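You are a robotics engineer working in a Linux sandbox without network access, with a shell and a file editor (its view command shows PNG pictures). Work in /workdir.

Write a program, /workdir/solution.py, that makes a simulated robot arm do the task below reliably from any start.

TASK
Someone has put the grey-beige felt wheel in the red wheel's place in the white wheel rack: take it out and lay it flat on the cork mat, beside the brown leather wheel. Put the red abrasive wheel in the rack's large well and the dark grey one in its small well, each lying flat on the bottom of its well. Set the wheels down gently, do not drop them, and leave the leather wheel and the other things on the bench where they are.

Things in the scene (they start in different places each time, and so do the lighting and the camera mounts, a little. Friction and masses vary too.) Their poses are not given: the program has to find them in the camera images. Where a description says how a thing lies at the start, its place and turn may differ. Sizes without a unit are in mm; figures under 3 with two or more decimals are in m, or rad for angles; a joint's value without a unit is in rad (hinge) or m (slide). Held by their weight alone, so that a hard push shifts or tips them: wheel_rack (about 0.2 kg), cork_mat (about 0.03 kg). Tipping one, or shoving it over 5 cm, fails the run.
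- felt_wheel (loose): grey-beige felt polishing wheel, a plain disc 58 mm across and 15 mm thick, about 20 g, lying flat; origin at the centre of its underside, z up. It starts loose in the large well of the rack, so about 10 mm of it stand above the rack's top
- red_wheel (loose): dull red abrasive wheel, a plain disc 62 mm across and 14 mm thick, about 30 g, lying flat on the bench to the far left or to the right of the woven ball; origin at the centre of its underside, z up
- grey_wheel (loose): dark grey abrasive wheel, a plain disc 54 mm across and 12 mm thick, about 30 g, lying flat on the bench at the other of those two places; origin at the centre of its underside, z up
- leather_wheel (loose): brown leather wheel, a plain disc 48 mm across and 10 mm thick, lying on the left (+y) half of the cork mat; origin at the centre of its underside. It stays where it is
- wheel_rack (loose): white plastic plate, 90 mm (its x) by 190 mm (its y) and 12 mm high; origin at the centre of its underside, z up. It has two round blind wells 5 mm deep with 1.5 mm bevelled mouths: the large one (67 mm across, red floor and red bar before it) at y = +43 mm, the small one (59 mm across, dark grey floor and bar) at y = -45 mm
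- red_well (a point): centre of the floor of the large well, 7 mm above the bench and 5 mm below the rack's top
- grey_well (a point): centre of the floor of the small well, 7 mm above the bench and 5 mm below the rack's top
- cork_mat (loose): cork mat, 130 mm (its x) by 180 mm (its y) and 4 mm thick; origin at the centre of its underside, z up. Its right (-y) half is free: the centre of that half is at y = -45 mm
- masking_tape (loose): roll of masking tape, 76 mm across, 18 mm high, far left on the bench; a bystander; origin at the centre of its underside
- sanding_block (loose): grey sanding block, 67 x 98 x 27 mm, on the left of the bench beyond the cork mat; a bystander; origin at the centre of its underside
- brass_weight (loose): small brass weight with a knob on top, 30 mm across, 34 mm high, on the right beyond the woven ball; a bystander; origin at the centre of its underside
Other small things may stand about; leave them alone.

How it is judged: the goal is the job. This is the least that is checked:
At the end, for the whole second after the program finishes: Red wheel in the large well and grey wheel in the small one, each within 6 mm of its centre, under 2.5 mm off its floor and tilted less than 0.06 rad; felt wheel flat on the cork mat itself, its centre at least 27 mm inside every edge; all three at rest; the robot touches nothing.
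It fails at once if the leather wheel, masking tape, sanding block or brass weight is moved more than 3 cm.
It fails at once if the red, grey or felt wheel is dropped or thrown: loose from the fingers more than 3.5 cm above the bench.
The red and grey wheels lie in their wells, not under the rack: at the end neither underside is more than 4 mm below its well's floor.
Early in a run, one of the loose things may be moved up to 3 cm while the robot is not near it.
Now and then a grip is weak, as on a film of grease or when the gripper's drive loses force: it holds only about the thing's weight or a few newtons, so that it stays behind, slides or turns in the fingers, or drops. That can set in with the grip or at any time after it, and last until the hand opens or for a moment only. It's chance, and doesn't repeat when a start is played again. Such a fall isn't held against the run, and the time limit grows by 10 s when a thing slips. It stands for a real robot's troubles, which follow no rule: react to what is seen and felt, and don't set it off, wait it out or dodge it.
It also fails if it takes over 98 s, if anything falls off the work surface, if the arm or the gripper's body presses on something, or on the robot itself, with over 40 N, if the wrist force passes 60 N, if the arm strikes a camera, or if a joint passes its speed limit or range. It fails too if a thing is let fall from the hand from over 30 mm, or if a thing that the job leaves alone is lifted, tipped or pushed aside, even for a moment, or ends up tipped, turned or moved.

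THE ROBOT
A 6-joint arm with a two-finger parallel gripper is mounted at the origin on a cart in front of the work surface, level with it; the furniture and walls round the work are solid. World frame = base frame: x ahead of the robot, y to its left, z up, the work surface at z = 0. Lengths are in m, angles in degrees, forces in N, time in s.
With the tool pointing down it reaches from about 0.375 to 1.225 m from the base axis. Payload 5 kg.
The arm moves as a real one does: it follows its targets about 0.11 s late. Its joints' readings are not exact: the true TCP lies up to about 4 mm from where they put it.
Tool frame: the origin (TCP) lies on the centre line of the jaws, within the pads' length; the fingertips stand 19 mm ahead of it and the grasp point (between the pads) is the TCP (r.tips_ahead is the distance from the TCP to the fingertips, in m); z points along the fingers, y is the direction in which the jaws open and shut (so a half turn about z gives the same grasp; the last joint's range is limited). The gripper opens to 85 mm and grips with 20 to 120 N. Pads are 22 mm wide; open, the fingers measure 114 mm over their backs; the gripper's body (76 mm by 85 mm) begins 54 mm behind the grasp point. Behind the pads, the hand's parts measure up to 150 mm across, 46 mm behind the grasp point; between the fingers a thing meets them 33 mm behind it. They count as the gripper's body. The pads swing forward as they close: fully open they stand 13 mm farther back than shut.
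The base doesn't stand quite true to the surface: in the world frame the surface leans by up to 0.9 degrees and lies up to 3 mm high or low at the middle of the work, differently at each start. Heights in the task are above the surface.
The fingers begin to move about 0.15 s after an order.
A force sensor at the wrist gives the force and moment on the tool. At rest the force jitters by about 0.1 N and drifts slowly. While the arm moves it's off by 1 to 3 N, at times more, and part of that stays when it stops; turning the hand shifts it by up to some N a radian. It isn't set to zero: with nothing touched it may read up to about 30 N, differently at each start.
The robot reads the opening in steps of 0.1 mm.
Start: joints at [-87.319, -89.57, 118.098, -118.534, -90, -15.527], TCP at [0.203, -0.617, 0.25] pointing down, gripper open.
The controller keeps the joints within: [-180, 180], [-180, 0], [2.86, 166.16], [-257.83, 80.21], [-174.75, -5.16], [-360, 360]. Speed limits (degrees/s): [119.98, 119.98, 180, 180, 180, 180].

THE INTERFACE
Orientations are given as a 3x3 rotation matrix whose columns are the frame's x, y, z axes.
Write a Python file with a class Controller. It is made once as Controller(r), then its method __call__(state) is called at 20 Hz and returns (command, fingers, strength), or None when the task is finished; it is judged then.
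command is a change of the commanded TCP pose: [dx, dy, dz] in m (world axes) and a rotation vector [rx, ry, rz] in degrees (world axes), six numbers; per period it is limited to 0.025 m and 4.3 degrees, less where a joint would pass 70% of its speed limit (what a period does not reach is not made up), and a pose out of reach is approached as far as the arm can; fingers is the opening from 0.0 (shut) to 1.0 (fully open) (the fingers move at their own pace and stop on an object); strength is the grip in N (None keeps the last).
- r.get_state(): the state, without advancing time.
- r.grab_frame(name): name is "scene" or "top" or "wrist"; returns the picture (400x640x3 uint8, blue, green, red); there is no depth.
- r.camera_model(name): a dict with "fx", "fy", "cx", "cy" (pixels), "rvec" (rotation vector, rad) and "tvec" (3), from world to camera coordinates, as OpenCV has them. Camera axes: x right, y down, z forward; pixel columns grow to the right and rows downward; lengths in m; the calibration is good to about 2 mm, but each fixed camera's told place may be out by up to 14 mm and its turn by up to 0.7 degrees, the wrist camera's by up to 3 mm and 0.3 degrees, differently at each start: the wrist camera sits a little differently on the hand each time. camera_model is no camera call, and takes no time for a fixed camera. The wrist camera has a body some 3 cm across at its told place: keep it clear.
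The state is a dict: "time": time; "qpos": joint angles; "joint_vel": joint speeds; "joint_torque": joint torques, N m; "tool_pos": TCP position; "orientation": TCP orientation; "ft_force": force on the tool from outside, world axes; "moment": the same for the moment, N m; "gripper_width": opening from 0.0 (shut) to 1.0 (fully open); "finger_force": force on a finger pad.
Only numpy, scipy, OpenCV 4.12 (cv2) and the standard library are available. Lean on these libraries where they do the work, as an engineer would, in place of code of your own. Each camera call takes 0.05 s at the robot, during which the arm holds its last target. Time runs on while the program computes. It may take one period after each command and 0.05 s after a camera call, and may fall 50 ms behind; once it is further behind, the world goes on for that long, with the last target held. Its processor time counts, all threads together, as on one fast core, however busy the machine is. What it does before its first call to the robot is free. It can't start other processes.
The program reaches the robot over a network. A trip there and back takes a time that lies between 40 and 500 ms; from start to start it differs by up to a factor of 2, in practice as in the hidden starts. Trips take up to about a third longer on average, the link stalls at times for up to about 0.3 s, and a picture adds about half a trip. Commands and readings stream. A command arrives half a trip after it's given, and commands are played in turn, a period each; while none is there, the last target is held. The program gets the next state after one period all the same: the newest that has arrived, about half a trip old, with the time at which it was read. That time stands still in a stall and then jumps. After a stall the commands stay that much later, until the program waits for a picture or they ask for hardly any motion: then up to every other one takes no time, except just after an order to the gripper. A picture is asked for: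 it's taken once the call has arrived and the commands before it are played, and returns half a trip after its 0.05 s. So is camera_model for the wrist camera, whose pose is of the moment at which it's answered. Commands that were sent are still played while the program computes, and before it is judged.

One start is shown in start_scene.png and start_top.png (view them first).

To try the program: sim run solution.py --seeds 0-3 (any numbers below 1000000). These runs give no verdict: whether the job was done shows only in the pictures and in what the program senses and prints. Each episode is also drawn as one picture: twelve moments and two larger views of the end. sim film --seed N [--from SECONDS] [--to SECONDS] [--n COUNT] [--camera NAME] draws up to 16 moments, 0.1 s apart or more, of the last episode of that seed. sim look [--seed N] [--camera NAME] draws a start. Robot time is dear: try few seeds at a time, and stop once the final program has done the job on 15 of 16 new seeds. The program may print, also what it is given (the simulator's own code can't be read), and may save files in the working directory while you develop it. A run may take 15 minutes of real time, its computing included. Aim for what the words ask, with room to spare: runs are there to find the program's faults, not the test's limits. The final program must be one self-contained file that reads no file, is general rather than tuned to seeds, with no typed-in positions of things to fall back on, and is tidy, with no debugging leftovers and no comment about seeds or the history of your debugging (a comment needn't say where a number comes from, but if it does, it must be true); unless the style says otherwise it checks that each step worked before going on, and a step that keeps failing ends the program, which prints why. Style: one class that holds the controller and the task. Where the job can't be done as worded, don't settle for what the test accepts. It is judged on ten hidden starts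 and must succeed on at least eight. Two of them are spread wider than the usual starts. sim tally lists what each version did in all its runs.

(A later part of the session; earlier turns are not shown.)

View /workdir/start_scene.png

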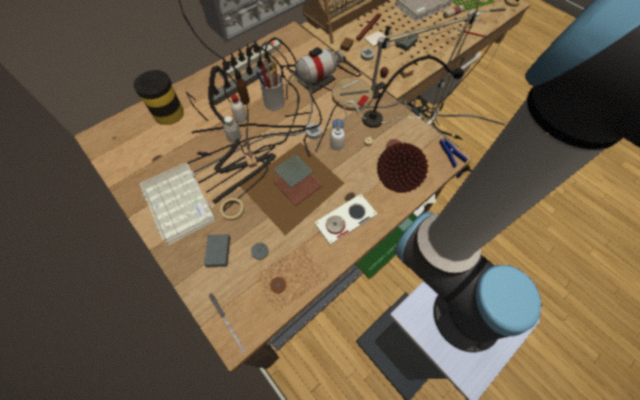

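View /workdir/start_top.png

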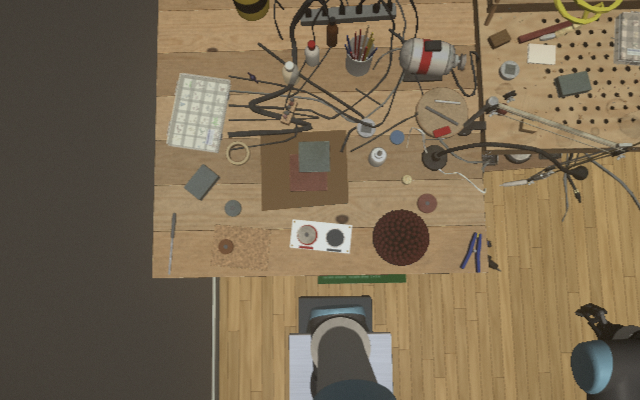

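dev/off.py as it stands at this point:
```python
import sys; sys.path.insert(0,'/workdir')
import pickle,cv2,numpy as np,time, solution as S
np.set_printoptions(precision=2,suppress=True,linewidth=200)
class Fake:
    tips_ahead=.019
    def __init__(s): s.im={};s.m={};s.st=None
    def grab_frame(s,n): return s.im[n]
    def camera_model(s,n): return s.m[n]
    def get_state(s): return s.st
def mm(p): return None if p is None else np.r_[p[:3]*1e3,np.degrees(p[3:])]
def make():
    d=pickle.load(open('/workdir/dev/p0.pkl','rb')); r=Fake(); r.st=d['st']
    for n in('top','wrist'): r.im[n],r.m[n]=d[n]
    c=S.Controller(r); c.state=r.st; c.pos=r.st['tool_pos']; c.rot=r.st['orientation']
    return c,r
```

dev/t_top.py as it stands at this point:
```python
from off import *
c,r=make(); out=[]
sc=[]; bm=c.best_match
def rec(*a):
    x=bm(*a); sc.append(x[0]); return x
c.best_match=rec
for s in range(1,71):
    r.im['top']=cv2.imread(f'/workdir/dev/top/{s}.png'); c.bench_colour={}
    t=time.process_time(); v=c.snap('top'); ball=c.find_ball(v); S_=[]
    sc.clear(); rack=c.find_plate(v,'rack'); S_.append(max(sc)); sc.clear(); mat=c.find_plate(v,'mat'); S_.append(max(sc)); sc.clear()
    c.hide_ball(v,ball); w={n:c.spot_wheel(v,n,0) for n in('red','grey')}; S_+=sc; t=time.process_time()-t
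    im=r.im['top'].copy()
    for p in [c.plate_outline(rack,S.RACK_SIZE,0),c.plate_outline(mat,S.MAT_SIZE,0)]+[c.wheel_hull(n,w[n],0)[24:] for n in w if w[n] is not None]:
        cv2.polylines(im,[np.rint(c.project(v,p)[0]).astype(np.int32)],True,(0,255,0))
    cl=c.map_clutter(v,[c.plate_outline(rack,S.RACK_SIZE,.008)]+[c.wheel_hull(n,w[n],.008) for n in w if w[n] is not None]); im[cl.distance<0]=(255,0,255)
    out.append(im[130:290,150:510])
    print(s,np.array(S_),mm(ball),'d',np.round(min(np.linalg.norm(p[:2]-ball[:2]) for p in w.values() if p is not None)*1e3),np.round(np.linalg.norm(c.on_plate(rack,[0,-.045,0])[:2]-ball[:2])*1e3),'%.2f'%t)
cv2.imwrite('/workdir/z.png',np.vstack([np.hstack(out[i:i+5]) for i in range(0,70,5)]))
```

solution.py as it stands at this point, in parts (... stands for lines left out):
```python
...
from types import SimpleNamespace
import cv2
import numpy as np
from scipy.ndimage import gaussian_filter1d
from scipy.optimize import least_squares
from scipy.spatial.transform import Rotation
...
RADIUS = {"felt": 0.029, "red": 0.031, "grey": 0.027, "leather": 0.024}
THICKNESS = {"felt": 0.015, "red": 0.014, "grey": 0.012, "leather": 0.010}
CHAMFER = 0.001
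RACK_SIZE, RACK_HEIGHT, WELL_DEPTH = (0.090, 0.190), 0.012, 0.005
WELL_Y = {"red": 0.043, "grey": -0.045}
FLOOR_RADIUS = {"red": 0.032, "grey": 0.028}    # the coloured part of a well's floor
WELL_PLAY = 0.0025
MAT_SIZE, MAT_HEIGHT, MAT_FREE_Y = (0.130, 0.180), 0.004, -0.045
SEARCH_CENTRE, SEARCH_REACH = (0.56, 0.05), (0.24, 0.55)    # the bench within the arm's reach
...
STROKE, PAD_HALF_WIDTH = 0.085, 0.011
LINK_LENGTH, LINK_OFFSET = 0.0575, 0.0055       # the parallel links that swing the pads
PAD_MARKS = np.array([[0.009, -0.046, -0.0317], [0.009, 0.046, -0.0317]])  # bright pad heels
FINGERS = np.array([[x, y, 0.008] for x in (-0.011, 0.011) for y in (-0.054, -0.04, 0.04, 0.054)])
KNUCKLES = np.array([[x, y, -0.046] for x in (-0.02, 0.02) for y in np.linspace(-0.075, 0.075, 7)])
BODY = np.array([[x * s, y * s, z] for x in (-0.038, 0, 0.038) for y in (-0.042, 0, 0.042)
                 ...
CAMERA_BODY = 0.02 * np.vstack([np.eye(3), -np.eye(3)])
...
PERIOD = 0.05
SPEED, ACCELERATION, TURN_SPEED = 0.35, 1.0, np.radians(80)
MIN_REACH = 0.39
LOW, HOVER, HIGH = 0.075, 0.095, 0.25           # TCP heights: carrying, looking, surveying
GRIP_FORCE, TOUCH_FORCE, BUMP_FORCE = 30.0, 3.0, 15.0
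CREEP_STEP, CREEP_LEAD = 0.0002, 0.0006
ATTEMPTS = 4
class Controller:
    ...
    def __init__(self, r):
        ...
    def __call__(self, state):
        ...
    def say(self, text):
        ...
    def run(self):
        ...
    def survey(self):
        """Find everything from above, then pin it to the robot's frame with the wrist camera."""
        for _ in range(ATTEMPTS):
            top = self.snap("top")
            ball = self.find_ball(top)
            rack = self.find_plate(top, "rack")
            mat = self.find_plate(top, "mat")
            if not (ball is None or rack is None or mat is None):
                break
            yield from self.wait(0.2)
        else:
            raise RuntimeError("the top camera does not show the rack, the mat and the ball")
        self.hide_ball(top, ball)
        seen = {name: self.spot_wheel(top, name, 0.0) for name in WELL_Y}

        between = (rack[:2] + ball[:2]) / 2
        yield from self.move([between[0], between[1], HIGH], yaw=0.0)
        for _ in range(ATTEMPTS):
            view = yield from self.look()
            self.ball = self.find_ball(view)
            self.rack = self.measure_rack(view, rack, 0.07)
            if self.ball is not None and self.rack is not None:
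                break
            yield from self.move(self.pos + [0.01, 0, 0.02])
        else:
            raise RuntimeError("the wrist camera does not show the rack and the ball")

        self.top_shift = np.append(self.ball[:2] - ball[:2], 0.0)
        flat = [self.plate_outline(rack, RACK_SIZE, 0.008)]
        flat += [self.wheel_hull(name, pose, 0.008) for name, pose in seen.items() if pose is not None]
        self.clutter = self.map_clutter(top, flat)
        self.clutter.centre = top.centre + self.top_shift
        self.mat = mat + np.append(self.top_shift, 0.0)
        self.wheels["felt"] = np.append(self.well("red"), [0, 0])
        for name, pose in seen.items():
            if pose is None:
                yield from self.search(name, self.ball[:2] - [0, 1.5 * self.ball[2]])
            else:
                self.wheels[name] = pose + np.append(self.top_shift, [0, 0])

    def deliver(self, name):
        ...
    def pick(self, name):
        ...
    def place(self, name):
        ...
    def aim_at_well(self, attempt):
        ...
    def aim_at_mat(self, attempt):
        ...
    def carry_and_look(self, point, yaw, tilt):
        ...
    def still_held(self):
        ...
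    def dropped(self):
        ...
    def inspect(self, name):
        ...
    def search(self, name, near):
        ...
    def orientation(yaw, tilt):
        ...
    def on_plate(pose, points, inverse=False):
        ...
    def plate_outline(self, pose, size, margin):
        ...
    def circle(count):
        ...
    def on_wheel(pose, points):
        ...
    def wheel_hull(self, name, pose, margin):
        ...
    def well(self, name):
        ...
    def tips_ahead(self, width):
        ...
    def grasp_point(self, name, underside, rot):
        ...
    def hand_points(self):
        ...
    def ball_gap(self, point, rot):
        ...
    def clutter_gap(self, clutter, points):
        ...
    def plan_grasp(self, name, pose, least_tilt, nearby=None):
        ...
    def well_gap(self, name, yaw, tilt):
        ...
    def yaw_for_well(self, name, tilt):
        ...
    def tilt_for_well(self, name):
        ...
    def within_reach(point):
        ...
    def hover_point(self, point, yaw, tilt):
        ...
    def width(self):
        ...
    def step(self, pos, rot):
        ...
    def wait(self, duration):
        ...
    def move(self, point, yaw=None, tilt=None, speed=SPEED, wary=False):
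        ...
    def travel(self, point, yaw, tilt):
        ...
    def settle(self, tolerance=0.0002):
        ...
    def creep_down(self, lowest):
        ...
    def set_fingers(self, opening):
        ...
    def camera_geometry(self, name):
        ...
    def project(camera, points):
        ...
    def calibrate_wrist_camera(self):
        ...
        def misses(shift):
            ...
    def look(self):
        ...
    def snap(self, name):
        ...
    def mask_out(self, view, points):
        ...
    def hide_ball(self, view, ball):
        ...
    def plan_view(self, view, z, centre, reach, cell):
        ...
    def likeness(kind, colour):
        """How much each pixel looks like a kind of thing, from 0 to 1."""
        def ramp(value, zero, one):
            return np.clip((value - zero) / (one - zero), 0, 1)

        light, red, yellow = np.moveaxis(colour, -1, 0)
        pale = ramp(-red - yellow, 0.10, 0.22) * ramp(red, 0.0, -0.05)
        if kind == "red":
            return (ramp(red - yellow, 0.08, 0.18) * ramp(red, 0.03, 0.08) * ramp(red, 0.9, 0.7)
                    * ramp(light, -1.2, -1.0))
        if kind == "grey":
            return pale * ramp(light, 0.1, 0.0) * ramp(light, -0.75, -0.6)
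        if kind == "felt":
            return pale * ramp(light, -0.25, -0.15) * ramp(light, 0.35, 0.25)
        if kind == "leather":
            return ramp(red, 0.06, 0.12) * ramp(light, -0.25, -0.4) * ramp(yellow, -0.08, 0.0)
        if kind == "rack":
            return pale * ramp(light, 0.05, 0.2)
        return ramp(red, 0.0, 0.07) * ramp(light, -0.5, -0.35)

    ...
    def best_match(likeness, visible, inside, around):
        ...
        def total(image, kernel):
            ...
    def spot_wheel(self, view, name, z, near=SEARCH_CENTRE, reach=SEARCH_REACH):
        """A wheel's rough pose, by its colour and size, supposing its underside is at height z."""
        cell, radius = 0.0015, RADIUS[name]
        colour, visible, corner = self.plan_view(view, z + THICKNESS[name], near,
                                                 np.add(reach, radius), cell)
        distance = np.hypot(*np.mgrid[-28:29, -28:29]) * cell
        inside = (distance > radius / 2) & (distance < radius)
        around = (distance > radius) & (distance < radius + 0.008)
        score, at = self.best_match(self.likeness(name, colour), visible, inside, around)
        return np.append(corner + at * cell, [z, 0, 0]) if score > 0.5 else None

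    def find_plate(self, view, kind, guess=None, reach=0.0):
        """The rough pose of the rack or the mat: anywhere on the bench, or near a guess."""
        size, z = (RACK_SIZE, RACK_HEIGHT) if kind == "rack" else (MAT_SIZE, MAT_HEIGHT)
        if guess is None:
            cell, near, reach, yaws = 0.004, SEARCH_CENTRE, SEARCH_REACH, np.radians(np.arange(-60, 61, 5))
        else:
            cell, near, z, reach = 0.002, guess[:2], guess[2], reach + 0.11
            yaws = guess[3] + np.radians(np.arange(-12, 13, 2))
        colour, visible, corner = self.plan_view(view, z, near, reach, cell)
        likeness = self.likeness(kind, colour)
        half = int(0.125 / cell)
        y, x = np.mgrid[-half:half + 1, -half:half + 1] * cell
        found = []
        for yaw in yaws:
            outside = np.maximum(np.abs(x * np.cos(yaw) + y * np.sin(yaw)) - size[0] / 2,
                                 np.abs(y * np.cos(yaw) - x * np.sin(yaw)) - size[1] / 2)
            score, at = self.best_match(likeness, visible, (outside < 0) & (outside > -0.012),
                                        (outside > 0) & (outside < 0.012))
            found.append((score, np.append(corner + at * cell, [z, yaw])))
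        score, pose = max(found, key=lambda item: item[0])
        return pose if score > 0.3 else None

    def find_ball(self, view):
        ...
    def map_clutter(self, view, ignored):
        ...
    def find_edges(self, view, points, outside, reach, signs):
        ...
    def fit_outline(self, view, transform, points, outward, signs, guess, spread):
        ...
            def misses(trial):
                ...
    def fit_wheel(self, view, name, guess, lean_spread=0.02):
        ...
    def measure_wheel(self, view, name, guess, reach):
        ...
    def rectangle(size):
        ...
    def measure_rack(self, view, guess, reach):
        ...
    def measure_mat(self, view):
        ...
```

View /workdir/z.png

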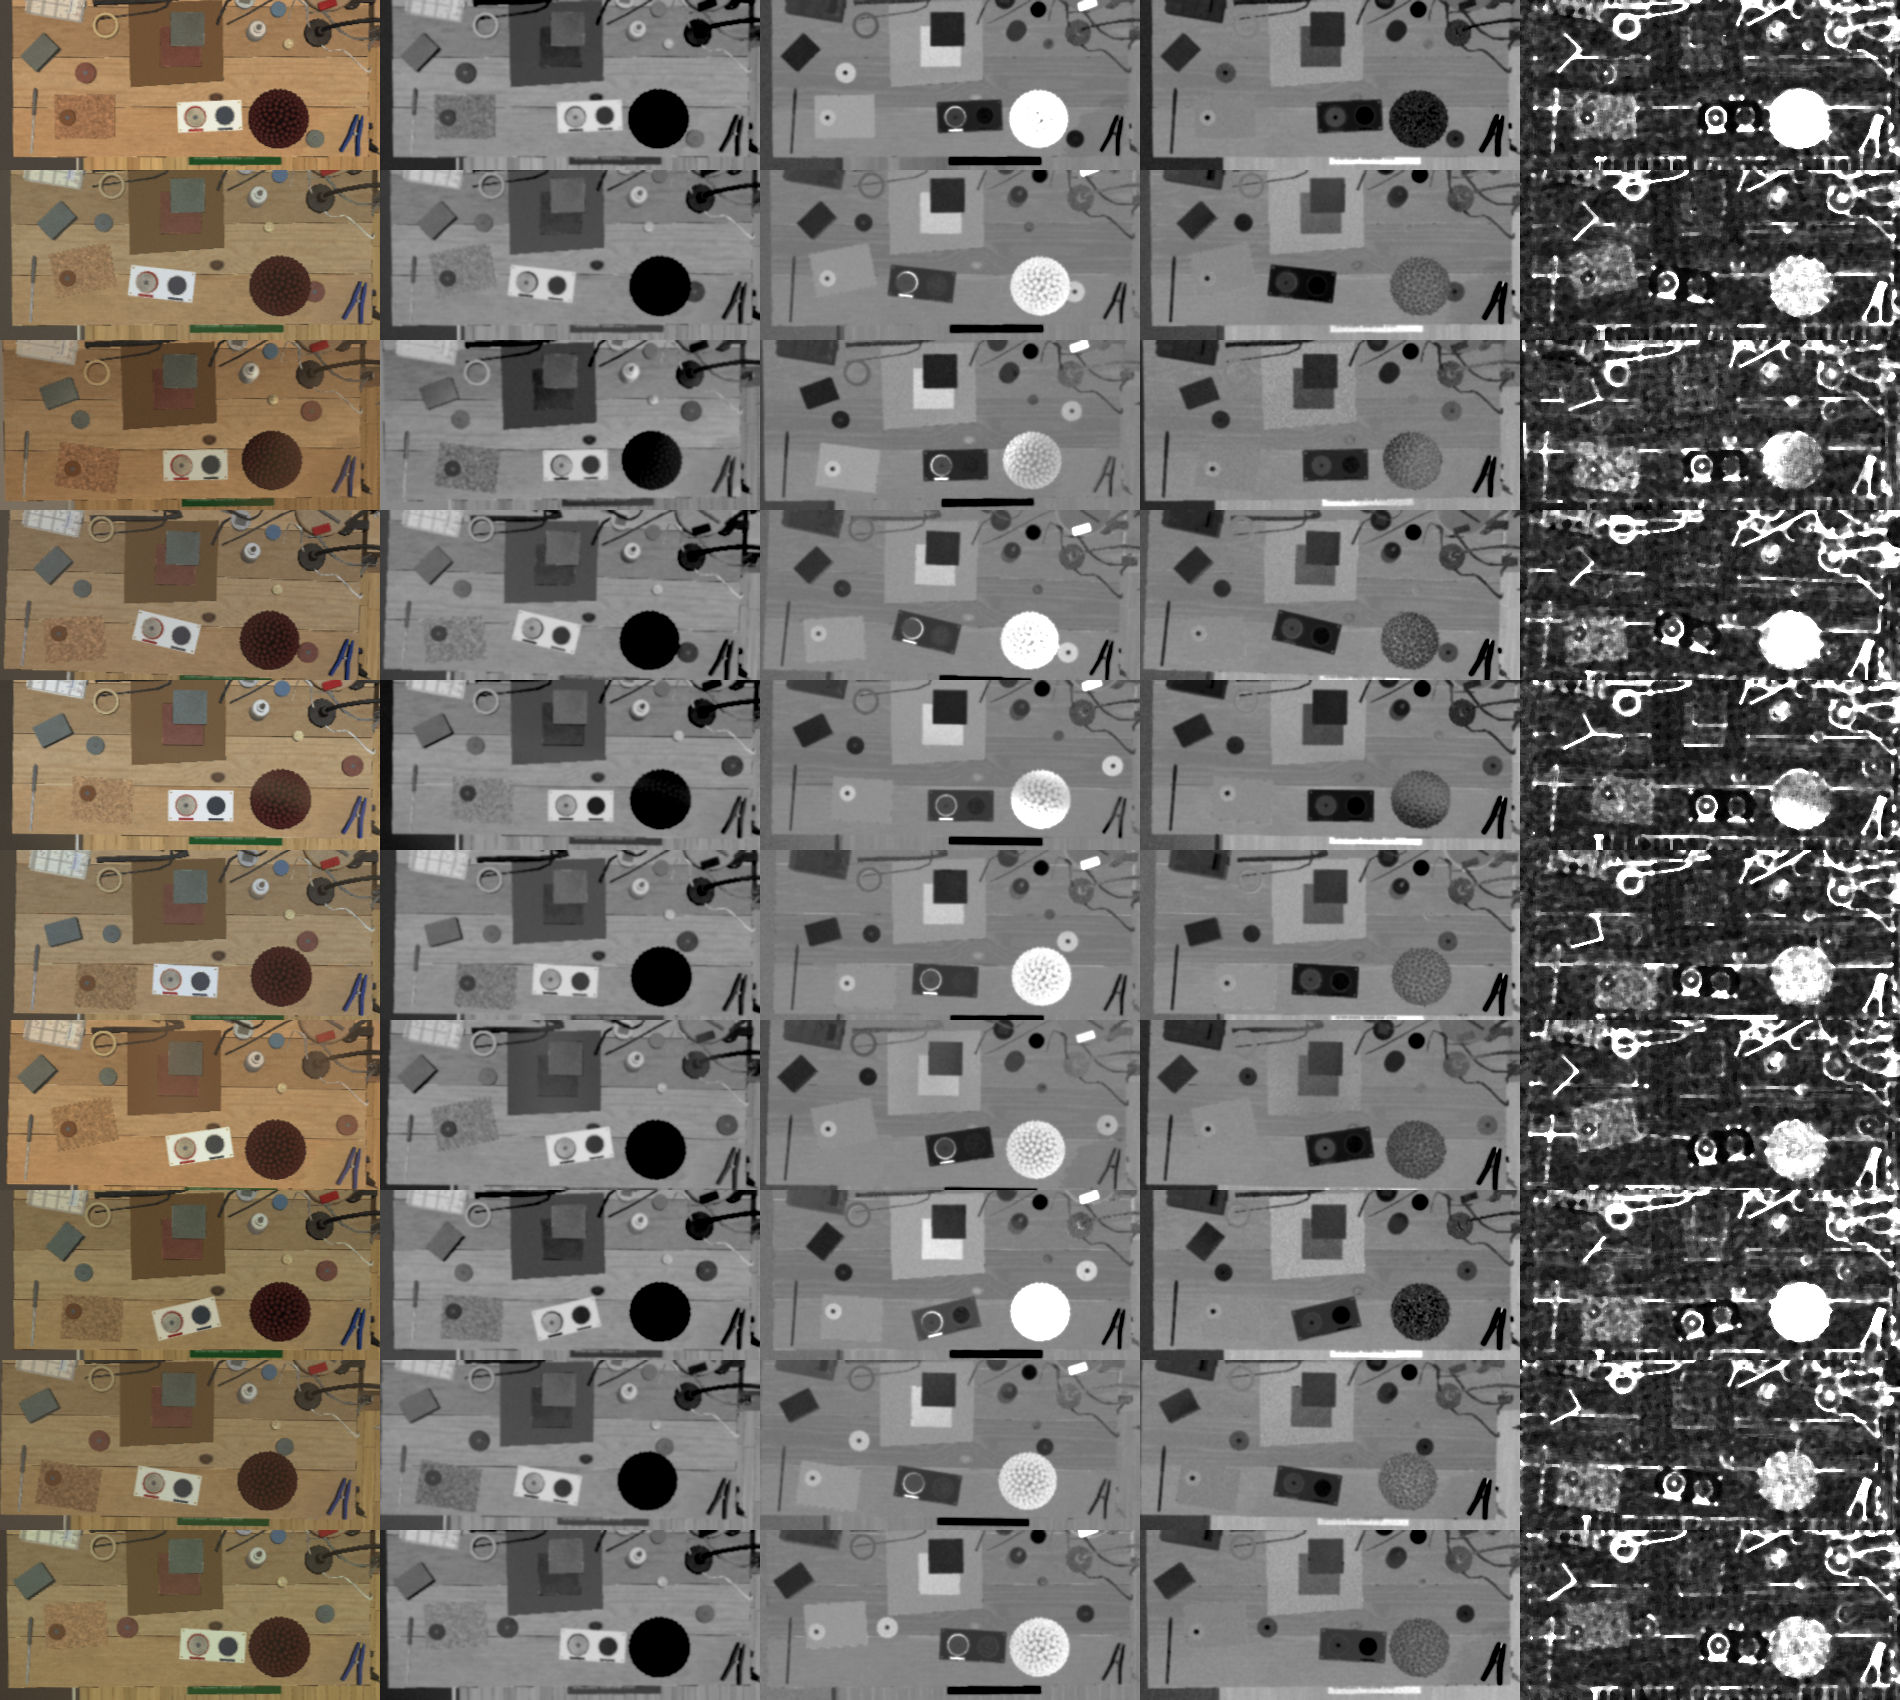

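```bash
cd /workdir; python3 - <<'E'
s=open('solution.py').read()
s=s.replace("""        return ramp(red, 0.0, 0.07) * ramp(light, -0.5, -0.35)
""","""        return ramp(red, -0.05, 0.2)    # cork is only a little redder than the wood
""")
s=s.replace("""        likeness = self.likeness(kind, colour)
        half""","""        likeness = self.likeness(kind, colour)
        if kind == "mat":
            visible *= (colour[..., 0] > -0.4) & (colour[..., 1] > -0.05)
        half""")
s=s.replace("return pose if score > 0.3 else None","return pose if score > (0.3 if kind == \"rack\" else 0.07) else None")
open('solution.py','w').write(s)
E
cd dev; python3 t_top.py
```

View /workdir/z.png

```text
1 [0.72 0.13 0.91 0.92] [ 452.41 -185.47   82.05] d 180.0 207.0 0.45
2 [0.74 0.21 0.93 0.87] [ 449.47 -193.13   80.68] d 225.0 205.0 0.45
3 [0.7  0.22 0.93 0.93] [ 444.12 -197.74   81.04] d 147.0 145.0 0.45
4 [0.68 0.17 0.94 0.9 ] [ 416.83 -188.01   81.82] d 222.0 208.0 0.45
5 [0.77 0.14 0.93 0.9 ] [ 436.75 -188.81   80.07] d 205.0 132.0 0.44
6 [0.75 0.15 0.91 0.93] [ 439.55 -181.36   79.73] d 115.0 197.0 0.44
7 [0.66 0.14 0.9  0.92] [ 448.   -175.04   81.79] d 331.0 308.0 0.44
8 [0.73 0.12 0.95 0.88] [ 435.37 -187.44   80.88] d 232.0 179.0 0.42
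9 [0.73 0.13 0.94 0.89] [ 435.52 -203.03   80.96] d 216.0 236.0 0.44
10 [0.77 0.15 0.92 0.93] [ 446.77 -171.08   79.12] d 199.0 200.0 0.44
11 [0.71 0.16 0.92 0.89] [ 410.03 -197.64   82.4 ] d 326.0 275.0 0.44
12 [0.74 0.26 0.92 0.91] [ 428.13 -177.17   80.02] d 151.0 137.0 0.43
13 [0.69 0.17 0.92 0.91] [ 451.86 -202.47   81.57] d 118.0 294.0 0.45
14 [0.69 0.17 0.92 0.9 ] [ 424.34 -198.21   82.49] d 227.0 210.0 0.46
15 [0.72 0.2  0.92 0.91] [ 435.92 -201.02   81.65] d 330.0 710.0 0.45
16 [0.75 0.18 0.95 0.92] [ 442.38 -196.05   80.42] d 158.0 255.0 0.42
17 [0.71 0.2  0.94 0.92] [ 448.65 -200.55   81.35] d 332.0 140.0 0.42
18 [0.72 0.16 0.91 0.92] [ 437.47 -199.38   80.63] d 255.0 255.0 0.43
19 [0.72 0.17 0.93 0.93] [ 437.57 -185.65   80.22] d 259.0 257.0 0.45
20 [0.78 0.22 0.82 0.92] [ 440.22 -177.13   78.44] d 167.0 699.0 0.42
21 [0.75 0.16 0.92 0.93] [ 411.28 -173.03   80.04] d 131.0 250.0 0.41
22 [0.72 0.14 0.93 0.91] [ 413.15 -190.01   80.15] d 174.0 142.0 0.41
23 [0.72 0.16 0.9  0.91] [ 436.41 -167.77   80.16] d 227.0 144.0 0.41
24 [0.73 0.17 0.94 0.92] [ 441.95 -203.15   81.03] d 250.0 175.0 0.44
25 [0.78 0.23 0.91 0.93] [ 437.66 -175.85   79.21] d 146.0 207.0 0.42
26 [0.73 0.18 0.93 0.94] [ 429.45 -184.17   80.39] d 190.0 192.0 0.41
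27 [0.76 0.16 0.93 0.91] [ 443.35 -169.99   79.92] d 128.0 234.0 0.41
28 [0.71 0.12 0.92 0.91] [ 441.09 -176.44   81.86] d 190.0 160.0 0.44
29 [0.7  0.2  0.93 0.91] [ 416.75 -193.49   81.19] d 233.0 246.0 0.42
30 [0.71 0.13 0.95 0.92] [ 442.92 -193.93   80.47] d 234.0 205.0 0.41
31 [0.71 0.14 0.94 0.9 ] [ 438.49 -181.2    80.56] d 179.0 702.0 0.42
32 [0.72 0.13 0.94 0.89] [ 429.89 -180.43   80.8 ] d 324.0 320.0 0.43
33 [0.69 0.16 0.94 0.93] [ 412.83 -203.18   81.43] d 167.0 167.0 0.42
34 [0.73 0.15 0.93 0.94] [ 451.96 -192.44   80.12] d 150.0 260.0 0.42
35 [0.7  0.17 0.92 0.93] [ 428.46 -187.53   79.98] d 222.0 171.0 0.42
36 [0.72 0.16 0.93 0.94] [ 422.38 -205.91   80.74] d 139.0 226.0 0.43
37 [0.76 0.18 0.93 0.9 ] [ 417.88 -193.21   80.71] d 214.0 141.0 0.41
38 [0.69 0.16 0.94 0.9 ] [ 417.86 -200.39   81.94] d 329.0 709.0 0.41
39 [0.76 0.2  0.93 0.9 ] [ 449.49 -202.84   80.85] d 150.0 282.0 0.42
40 [0.7  0.25 0.93 0.92] [ 419.81 -207.28   82.2 ] d 147.0 252.0 0.44
41 [0.69 0.15 0.84 0.94] [ 413.38 -189.69   80.65] d 169.0 170.0 0.42
42 [0.71 0.24 0.93 0.93] [ 411.   -181.4    80.58] d 126.0 281.0 0.42
43 [0.7  0.14 0.94 0.89] [ 445.9  -194.89   80.65] d 326.0 263.0 0.42
44 [0.74 0.15 0.93 0.9 ] [ 435.21 -201.91   81.19] d 195.0 223.0 0.43
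45 [0.73 0.14 0.93 0.89] [ 422.89 -186.85   81.16] d 163.0 163.0 0.43
46 [0.69 0.12 0.93 0.91] [ 451.49 -207.45   82.  ] d 328.0 263.0 0.40
47 [0.67 0.19 0.94 0.93] [ 446.56 -208.45   82.96] d 331.0 212.0 0.41
48 [0.76 0.2  0.95 0.95] [ 425.2  -194.19   80.21] d 143.0 142.0 0.43
49 [0.7  0.17 0.93 0.89] [ 421.43 -200.22   80.54] d 135.0 705.0 0.41
50 [0.71 0.26 0.93 0.88] [ 423.81 -192.4    80.69] d 168.0 249.0 0.44
51 [0.7  0.24 0.94 0.9 ] [ 439.23 -170.73   81.34] d 161.0 210.0 0.43
52 [0.75 0.17 0.93 0.9 ] [ 432.99 -185.61   80.98] d 192.0 162.0 0.44
53 [0.75 0.17 0.93 0.91] [ 434.05 -206.7    81.63] d 326.0 255.0 0.40
54 [0.7  0.18 0.91 0.97] [ 430.65 -183.99   78.67] d 284.0 284.0 0.40
55 [0.67 0.17 0.95 0.89] [ 440.51 -179.97   81.67] d 142.0 714.0 0.39
56 [0.71 0.13 0.93 0.92] [ 434.75 -181.43   80.3 ] d 246.0 247.0 0.39
57 [0.74 0.15 0.93 0.89] [ 417.98 -207.05   81.64] d 322.0 263.0 0.39
58 [0.76 0.17 0.92 0.93] [ 438.11 -167.36   79.31] d 241.0 240.0 0.40
59 [0.73 0.18 0.9  0.92] [ 423.3  -176.37   80.25] d 171.0 144.0 0.40
60 [0.7  0.16 0.91 0.91] [ 432.72 -202.95   82.05] d 128.0 260.0 0.41
61 [0.7  0.18 0.91 0.92] [ 447.1  -208.75   81.74] d 205.0 152.0 0.41
62 [0.71 0.17 0.93 0.89] [ 418.82 -190.53   81.81] d 209.0 298.0 0.42
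63 [0.74 0.16 0.94 0.93] [ 426.06 -201.94   79.57] d 155.0 153.0 0.44
64 [0.72 0.28 0.92 0.92] [ 410.19 -205.97   81.41] d 209.0 265.0 0.44
65 [0.7  0.17 0.91 0.88] [ 432.22 -183.21   80.78] d 136.0 148.0 0.42
66 [0.74 0.19 0.85 0.9 ] [ 432.74 -191.32   79.78] d 153.0 271.0 0.39
67 [0.74 0.16 0.93 0.93] [ 426.89 -204.04   80.51] d 184.0 164.0 0.40
68 [0.72 0.18 0.92 0.92] [ 406.73 -177.3    79.7 ] d 175.0 172.0 0.40
69 [0.73 0.14 0.93 0.93] [ 427.44 -177.23   79.75] d 165.0 305.0 0.39
70 [0.73 0.2  0.93 0.93] [ 433.02 -166.69   79.9 ] d 219.0 218.0 0.39
```

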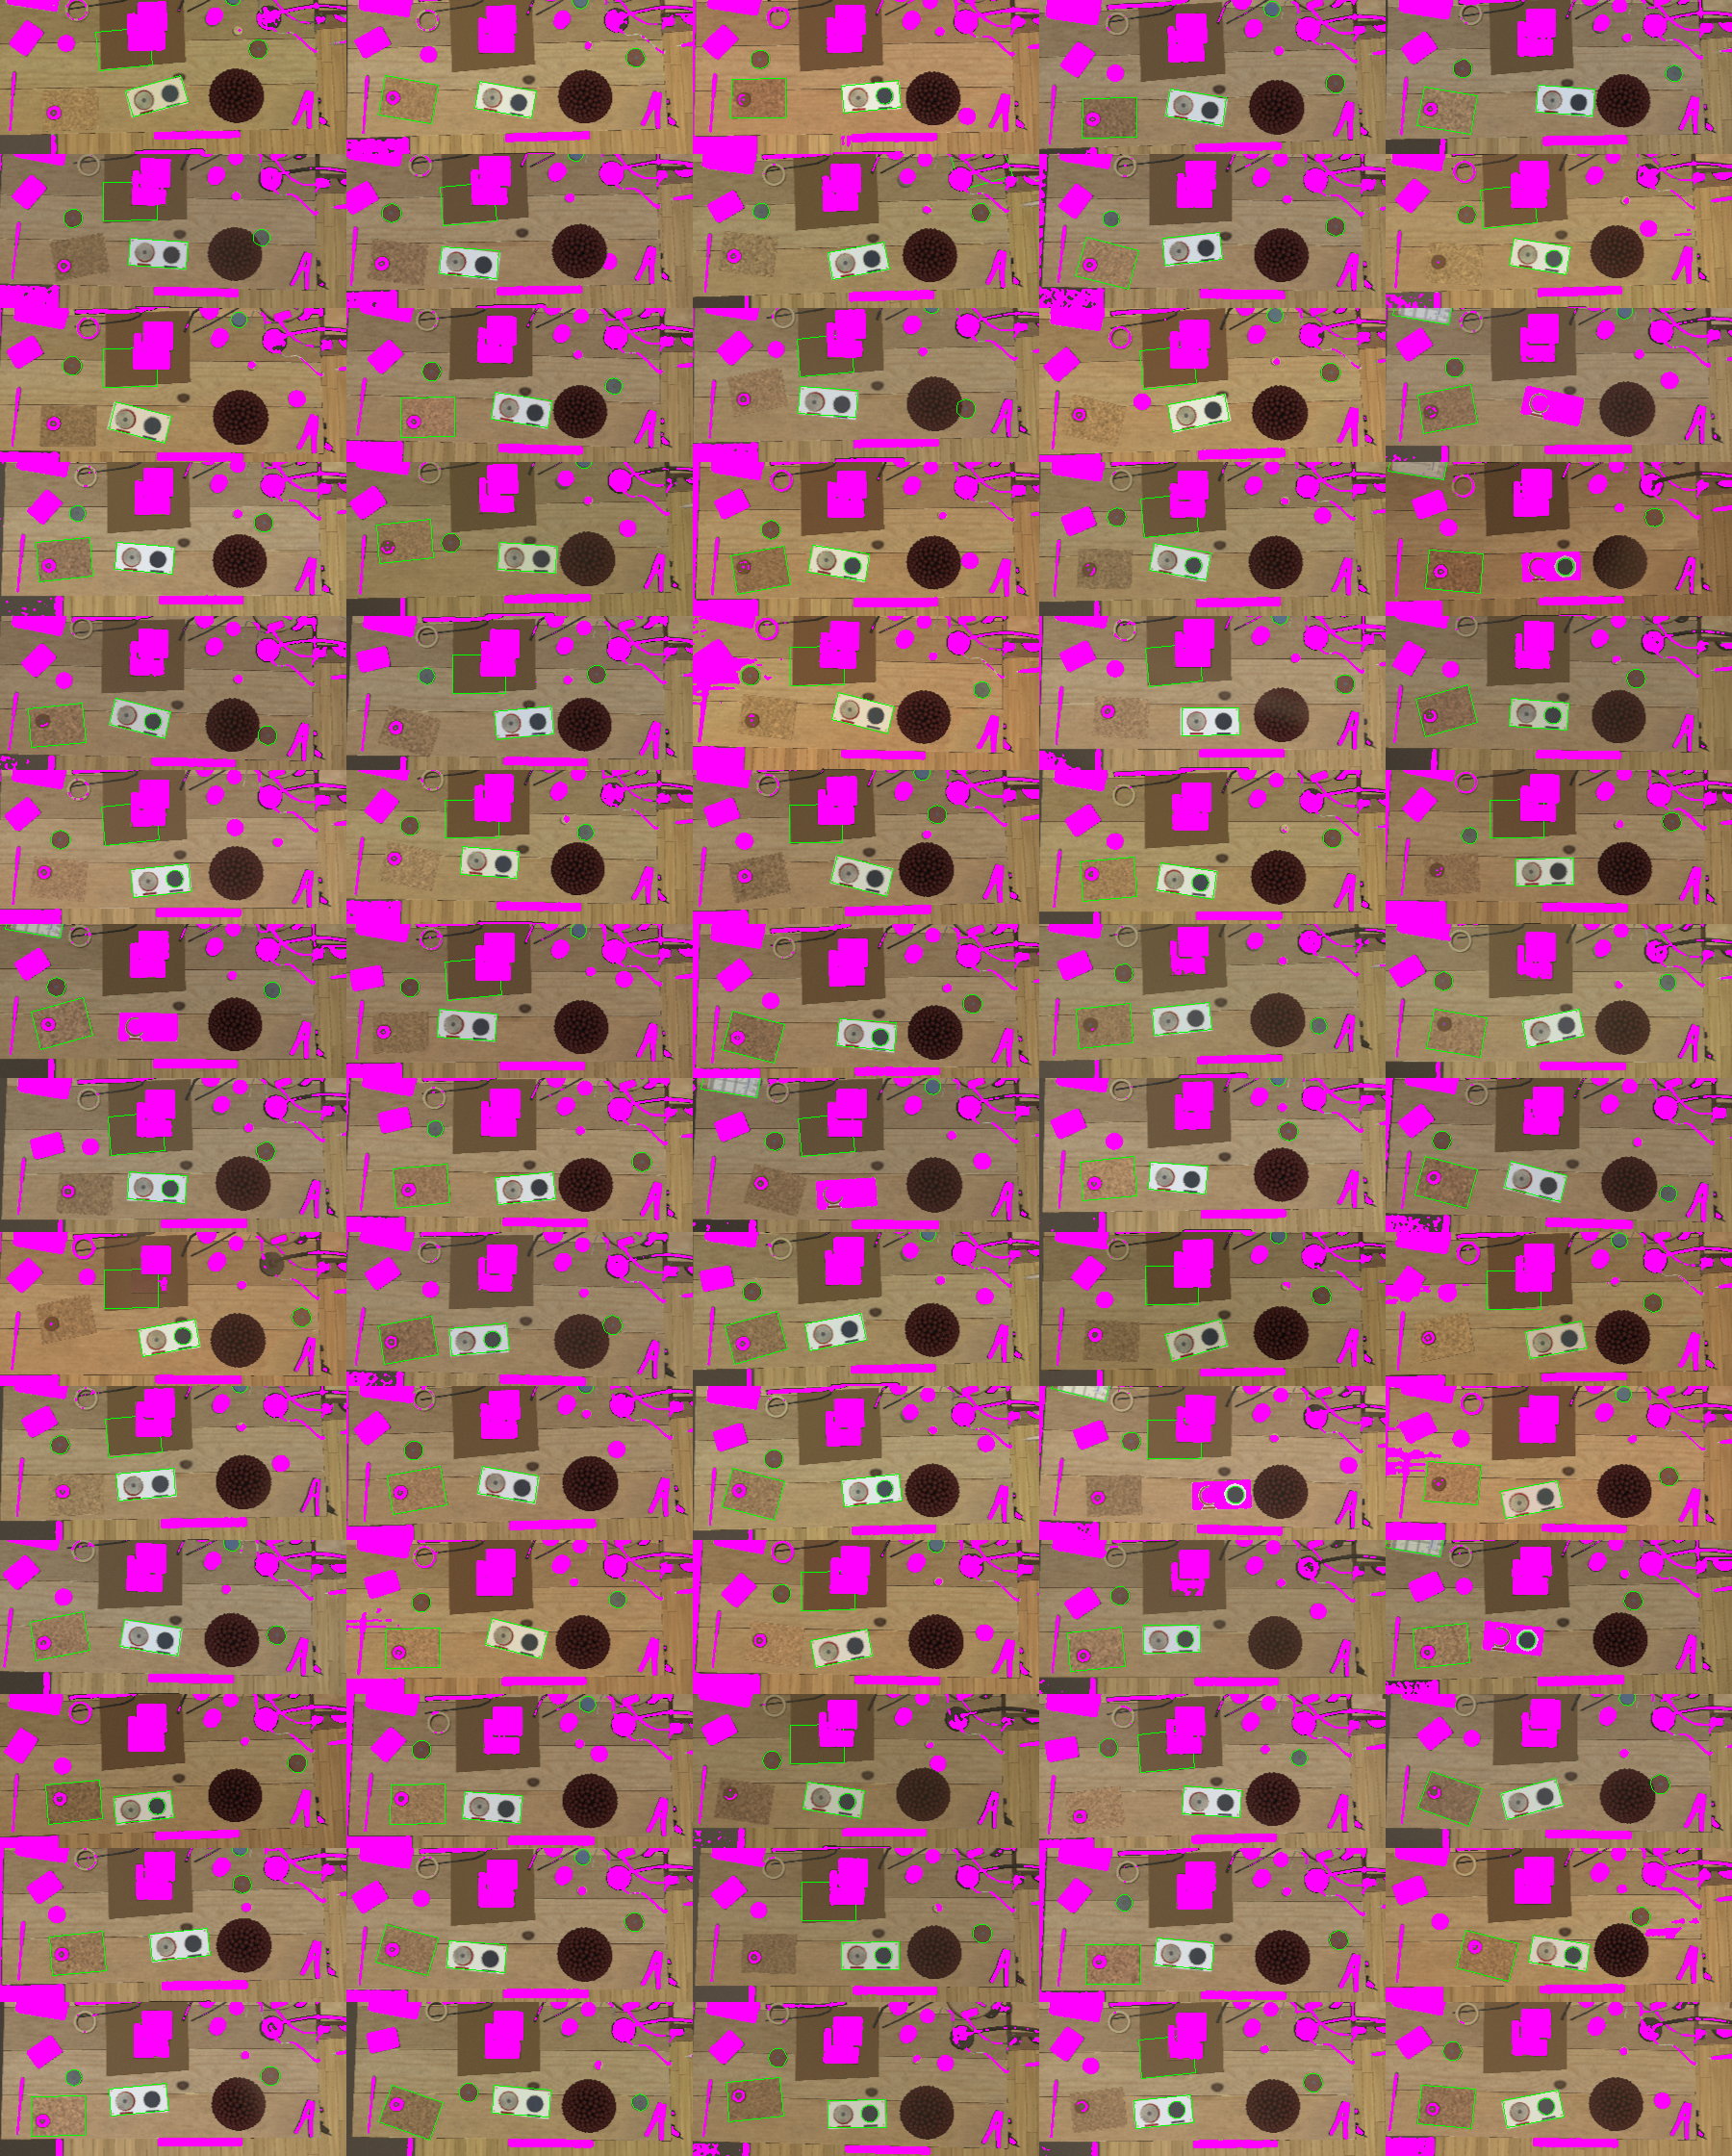

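```bash
cd /workdir; python3 - <<'E'
s=open('solution.py').read()
s=s.replace("""        pale = ramp(-red - yellow, 0.10, 0.22) * ramp(red, 0.0, -0.05)
""","""        pale = ramp(-red - yellow, 0.10, 0.22) * ramp(red, 0.0, -0.05)
""")
s=s.replace("""            visible *= (colour[..., 0] > -0.4) & (colour[..., 1] > -0.05)
""","""            light = np.ascontiguousarray(colour[..., 0])
            size_of_grain = int(0.01 / cell) * 2 + 1
            grain = cv2.medianBlur(np.abs(light - cv2.blur(light, (size_of_grain,) * 2)), 5)
            likeness += np.clip(grain, 0, 0.03) * 10
            visible *= (cv2.medianBlur(light, 5) > -0.33) & (colour[..., 1] > -0.05)
""")
s=s.replace("""            cell, near, reach, yaws = 0.004, SEARCH_CENTRE, SEARCH_REACH, np.radians(np.arange(-60, 61, 5))
""","""            cell, near, reach = 0.004, SEARCH_CENTRE, SEARCH_REACH
            yaws = np.radians(np.arange(-60, 61, 5))
""")
s=s.replace("""            score, at = self.best_match(likeness, visible, (outside < 0) & (outside > -0.012),
                                        (outside > 0) & (outside < 0.012))
""","""            inside, around = (outside < 0) & (outside > -0.012), (outside > 0) & (outside < 0.012)
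            if kind == "rack":
                around |= np.hypot(x + WELL_Y["grey"] * np.sin(yaw),
                                   y - WELL_Y["grey"] * np.cos(yaw)) < FLOOR_RADIUS["grey"]
            score, at = self.best_match(likeness, visible, inside, around)
""")
s=s.replace("inside = (distance > radius / 2) & (distance < radius)\n        around = (distance > radius) & (distance < radius + 0.008)","inside = (distance > radius / 2) & (distance < radius)\n        around = (distance > radius) & (distance < radius + 0.008)")
s=s.replace("""        self.hide_ball(top, ball)
        seen =""","""        self.hide_ball(top, ball)
        self.mask_out(top, self.plate_outline(rack, RACK_SIZE, 0.008))
        seen =""")
s=s.replace("""        flat = [self.plate_outline(rack, RACK_SIZE, 0.008)]
        flat += [self""","""        flat = [self""")
open('solution.py','w').write(s)
E
cd dev; cat > t_col.py <<'E'
from off import *
c,r=make(); 
def col(v,p,r0=.012,r1=.019):
    P=np.vstack([c.circle(16)*r0,c.circle(16)*r1])+p; px=np.rint(c.project(v,P)[0]).astype(int); return np.median(v.colour[px[:,1],px[:,0]],0)
D={}
for s in range(1,71):
    r.im['top']=cv2.imread(f'/workdir/dev/top/{s}.png'); c.bench_colour={}
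    v=c.snap('top'); ball=c.find_ball(v); rack=c.find_plate(v,'rack'); mat=c.find_plate(v,'mat'); c.hide_ball(v,ball)
    A=lambda k,x:D.setdefault(k,[]).append(x)
    A('rack',col(v,c.on_plate(rack,[0,0,0]),.001,.004)); A('well',col(v,c.on_plate(rack,[0,-.045,0])));A('felt',col(v,c.on_plate(rack,[0,.043,0.01])));A('mat',col(v,c.on_plate(mat,[0,-.043,0.0])))
    A('ball',col(v,ball,.04,.07)); A('paper',col(v,ball+[.15,.38,-.08]));A('rackpos',mm(rack)[[0,1,3]]);A('matpos',mm(mat)[[0,1,3]])
    c.mask_out(v,c.plate_outline(rack,S.RACK_SIZE,.008))
    A('cap',col(v,c.spot_wheel(v,'grey',0,ball[:2]+[.33,-.015],.02)[:3]+[0,0,.012],.005,.012))
    for n in('red','grey'):
        p=c.spot_wheel(v,n,0,(.5,.05),(.19,.55)); A(n,col(v,p[:3]+[0,0,.012])); A(n+'pos',mm(p)[:3])
    p=c.spot_wheel(v,'leather',0.004,mat[:2],.09)
    if p is None: print('no leather',s)
    else: A('leather',col(v,p[:3]+[0,0,.01])); A('lpos',c.on_plate(mat,p[:3],True)*1e3)
for k,x in D.items(): x=np.array(x); print(k,x.min(0),np.median(x,0),x.max(0))
g=np.array(D['grey']);k=np.array(D['cap']); print((k[:,1]+k[:,2]).max(),(g[:,1]+g[:,2]).min())
E
python3 t_col.py
cat > t_wr.py <<'E'
from off import *
c,r=make(); c.calibrate_wrist_camera(); print('cal',c.camera.centre*1e3)
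log,P=pickle.load(open('p1.pkl','rb'))
m=P[0][2];st=P[0][3]
R=cv2.Rodrigues(m['rvec'])[0]; c.camera.centre=st['orientation'].T@(-R.T@m['tvec']-st['tool_pos'])
def col(v,p,r0=.012,r1=.019):
    P=np.vstack([c.circle(16)*r0,c.circle(16)*r1])+p; px=np.rint(c.project(v,P)[0]).astype(int); return np.median(v.colour[px[:,1],px[:,0]],0)
for name,im,m,st in P[1:]+P[:1]:
    r.im['wrist']=im; r.st=st; t=time.process_time(); v=c.snap('wrist'); print(name,st['tool_pos']*1e3)
    if 'hi' in name: print('  ball',mm(c.find_ball(v)))
    if 'rack' in name:
        k=c.measure_rack(v,np.array([.45,0,.012,0]),.05); print('  rack',mm(k), col(v,k[:3],.001,.003),'well',col(v,c.on_plate(k,[0,-.045,0])))
        p=c.measure_wheel(v,'felt',np.array([.45,.04,.007,0,0]),.05); print('  felt',mm(p),col(v,c.on_plate(k,[0,.043,0.01])))
    if 'mat' in name:
        c.mat=np.array([.45,.36,.004,0]); print('  rough',mm(c.find_plate(v,'mat',c.mat,.06)));k=c.measure_mat(v); print('  mat',mm(k)); p=c.spot_wheel(v,'leather',0,c.mat[:2],.09);print('  leather',mm(p),col(v,p[:3]))
    if 'red' in name or 'mat' in name:
        p=c.measure_wheel(v,'red',np.array([.58,.365,0,0,0]),.05); print('  red',mm(p),p is not None and col(v,p[:3]+[0,0,.012]))
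    if 'grey' in name:
        p=c.measure_wheel(v,'grey',np.array([.385,-.32,0,0,0]),.05); print('  grey',mm(p),p is not None and col(v,p[:3]+[0,0,.012]))
    print('  t %.2f'%(time.process_time()-t))
E
python3 t_wr.py
```

```text
no leather 1
no leather 6
no leather 7
no leather 8
no leather 9
no leather 10
no leather 11
no leather 14
no leather 18
no leather 19
no leather 23
no leather 24
no leather 26
no leather 27
no leather 28
no leather 30
no leather 32
no leather 34
no leather 36
no leather 38
no leather 41
no leather 43
no leather 44
no leather 46
no leather 49
no leather 53
no leather 58
no leather 60
no leather 63
no leather 69
rack [ 0.38 -0.25 -0.32] [ 0.5  -0.18 -0.28] [ 0.57 -0.11 -0.13]
well [-0.74 -0.3  -0.46] [-0.59 -0.21 -0.35] [-0.45 -0.13 -0.27]
felt [ 0.06 -0.17 -0.22] [ 0.08 -0.13 -0.18] [ 0.16 -0.12 -0.15]
mat [-0.61 -0.19 -0.29] [-0.17  0.08  0.  ] [0.16 0.24 0.1 ]
ball [-1.62  0.14 -0.27] [-1.49  0.48 -0.18] [-0.87  0.56 -0.05]
paper [-0.51  0.04  0.02] [-0.44  0.06  0.08] [-0.36  0.12  0.13]
rackpos [392. -20. -15.] [428.  68.  -5.] [468. 184.  15.]
matpos [388.  28. -20.] [454. 340.   0.] [616. 400.  15.]
cap [-0.23 -0.41 -0.52] [-0.21 -0.37 -0.46] [-0.14 -0.29 -0.4 ]
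red [-0.54  0.11 -0.19] [-0.52  0.19 -0.15] [-0.35  0.2  -0.1 ]
redpos [ 375. -432.    0.] [ 567.  -226.5    0. ] [652.5 436.5   0. ]
grey [-0.29 -0.26 -0.28] [-0.26 -0.23 -0.24] [-0.19 -0.18 -0.21]
greypos [ 385. -443.    0.] [559.  263.5   0. ] [641.5 413.5   0. ]
leather [-0.57  0.13  0.03] [-0.55  0.17  0.06] [-0.45  0.18  0.08]
lpos [-17.13  41.19   0.  ] [-3.1 48.7  0. ] [23.35 55.62  0.  ]
-0.7161336 -0.5120646
cal [  83.06   18.23 -121.81]
rack_hi [450.   0. 250.]
  ball [ 443.18 -188.04   82.59]
  rack [450.68   0.99   9.3    2.41   0.55   0.06] [ 0.38 -0.27 -0.57] well [-0.67 -0.37 -0.61]
  felt [444.91  44.65  -1.71   0.03   4.56] [ 0.14 -0.19 -0.35]
  t 0.14
rack_lo [450.  30. 100.]
  rack [451.87   1.12   8.06   2.39   0.46  -0.28] [ 0.49 -0.25 -0.44] well [-0.8  -0.31 -0.55]
  felt [443.96  45.61  -6.65   0.25   0.32] [ 0.12 -0.18 -0.29]
  t 0.14
rack_lo90 [450.   0. 100.]
  rack [453.79   0.09   8.13   2.45  -0.01  -0.25] [ 0.43 -0.25 -0.44] well [-0.84 -0.28 -0.55]
  felt [450.99  42.55  -1.94   2.92  -7.72] [ 0.13 -0.19 -0.3 ]
  t 0.13
mat [450. 350. 160.]
  rough [454. 374.   4.   0.]
  mat [454.93 373.93  -0.67   0.65]
  leather [451.5 423.    0.    0.    0. ] [-0.63  0.22  0.2 ]
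  red [564.59 370.15  -3.12  -0.02  -0.33] [-0.63  0.29 -0.26]
  t 0.24
red10 [580.   365.01 100.  ]
  red [562.84 371.14  -3.56   1.67   6.79] [-0.64  0.31 -0.24]
  t 0.02
red10_90 [580. 365. 100.]
  red [564.83 369.95  -3.45  -0.24  -0.02] [-0.62  0.29 -0.25]
  t 0.02
red5 [580. 365.  50.]
  red [564.95 370.19  -3.72  -0.25  -0.28] [-0.64  0.3  -0.25]
  t 0.02
red_touch [580.48 365.22  15.71]
  red [565.5  370.57  -3.82  -0.18  -0.75] [-0.66  0.32 -0.25]
  t 0.02
red_pre [579.99 365.    30.2 ]
  red [565.37 370.49  -3.77  -0.29  -0.4 ] [-0.66  0.31 -0.24]
  t 0.02
red_grip [579.99 365.    30.2 ]
  red [558.72 370.6   -4.25  -0.08  -0.15] [-0.57  0.3  -0.26]
  t 0.02
red_lift [580. 365.  60.]
  red [558.91 370.61  -3.55  -0.03  -0.31] [-0.54  0.29 -0.26]
  t 0.02
red_down [580.79 365.31  29.68]
  red [558.43 370.6   -6.21  -6.7    6.91] [-0.54  0.3  -0.25]
  t 0.02
w58 [479.99 190.    80.  ]
  t 0.01
grey_hi [ 385. -330.  250.]
  ball [ 441.95 -187.39   81.56]
  grey [ 383.69 -310.15   -8.57   -4.01   -0.08] [-0.23 -0.27 -0.41]
  t 0.03
```

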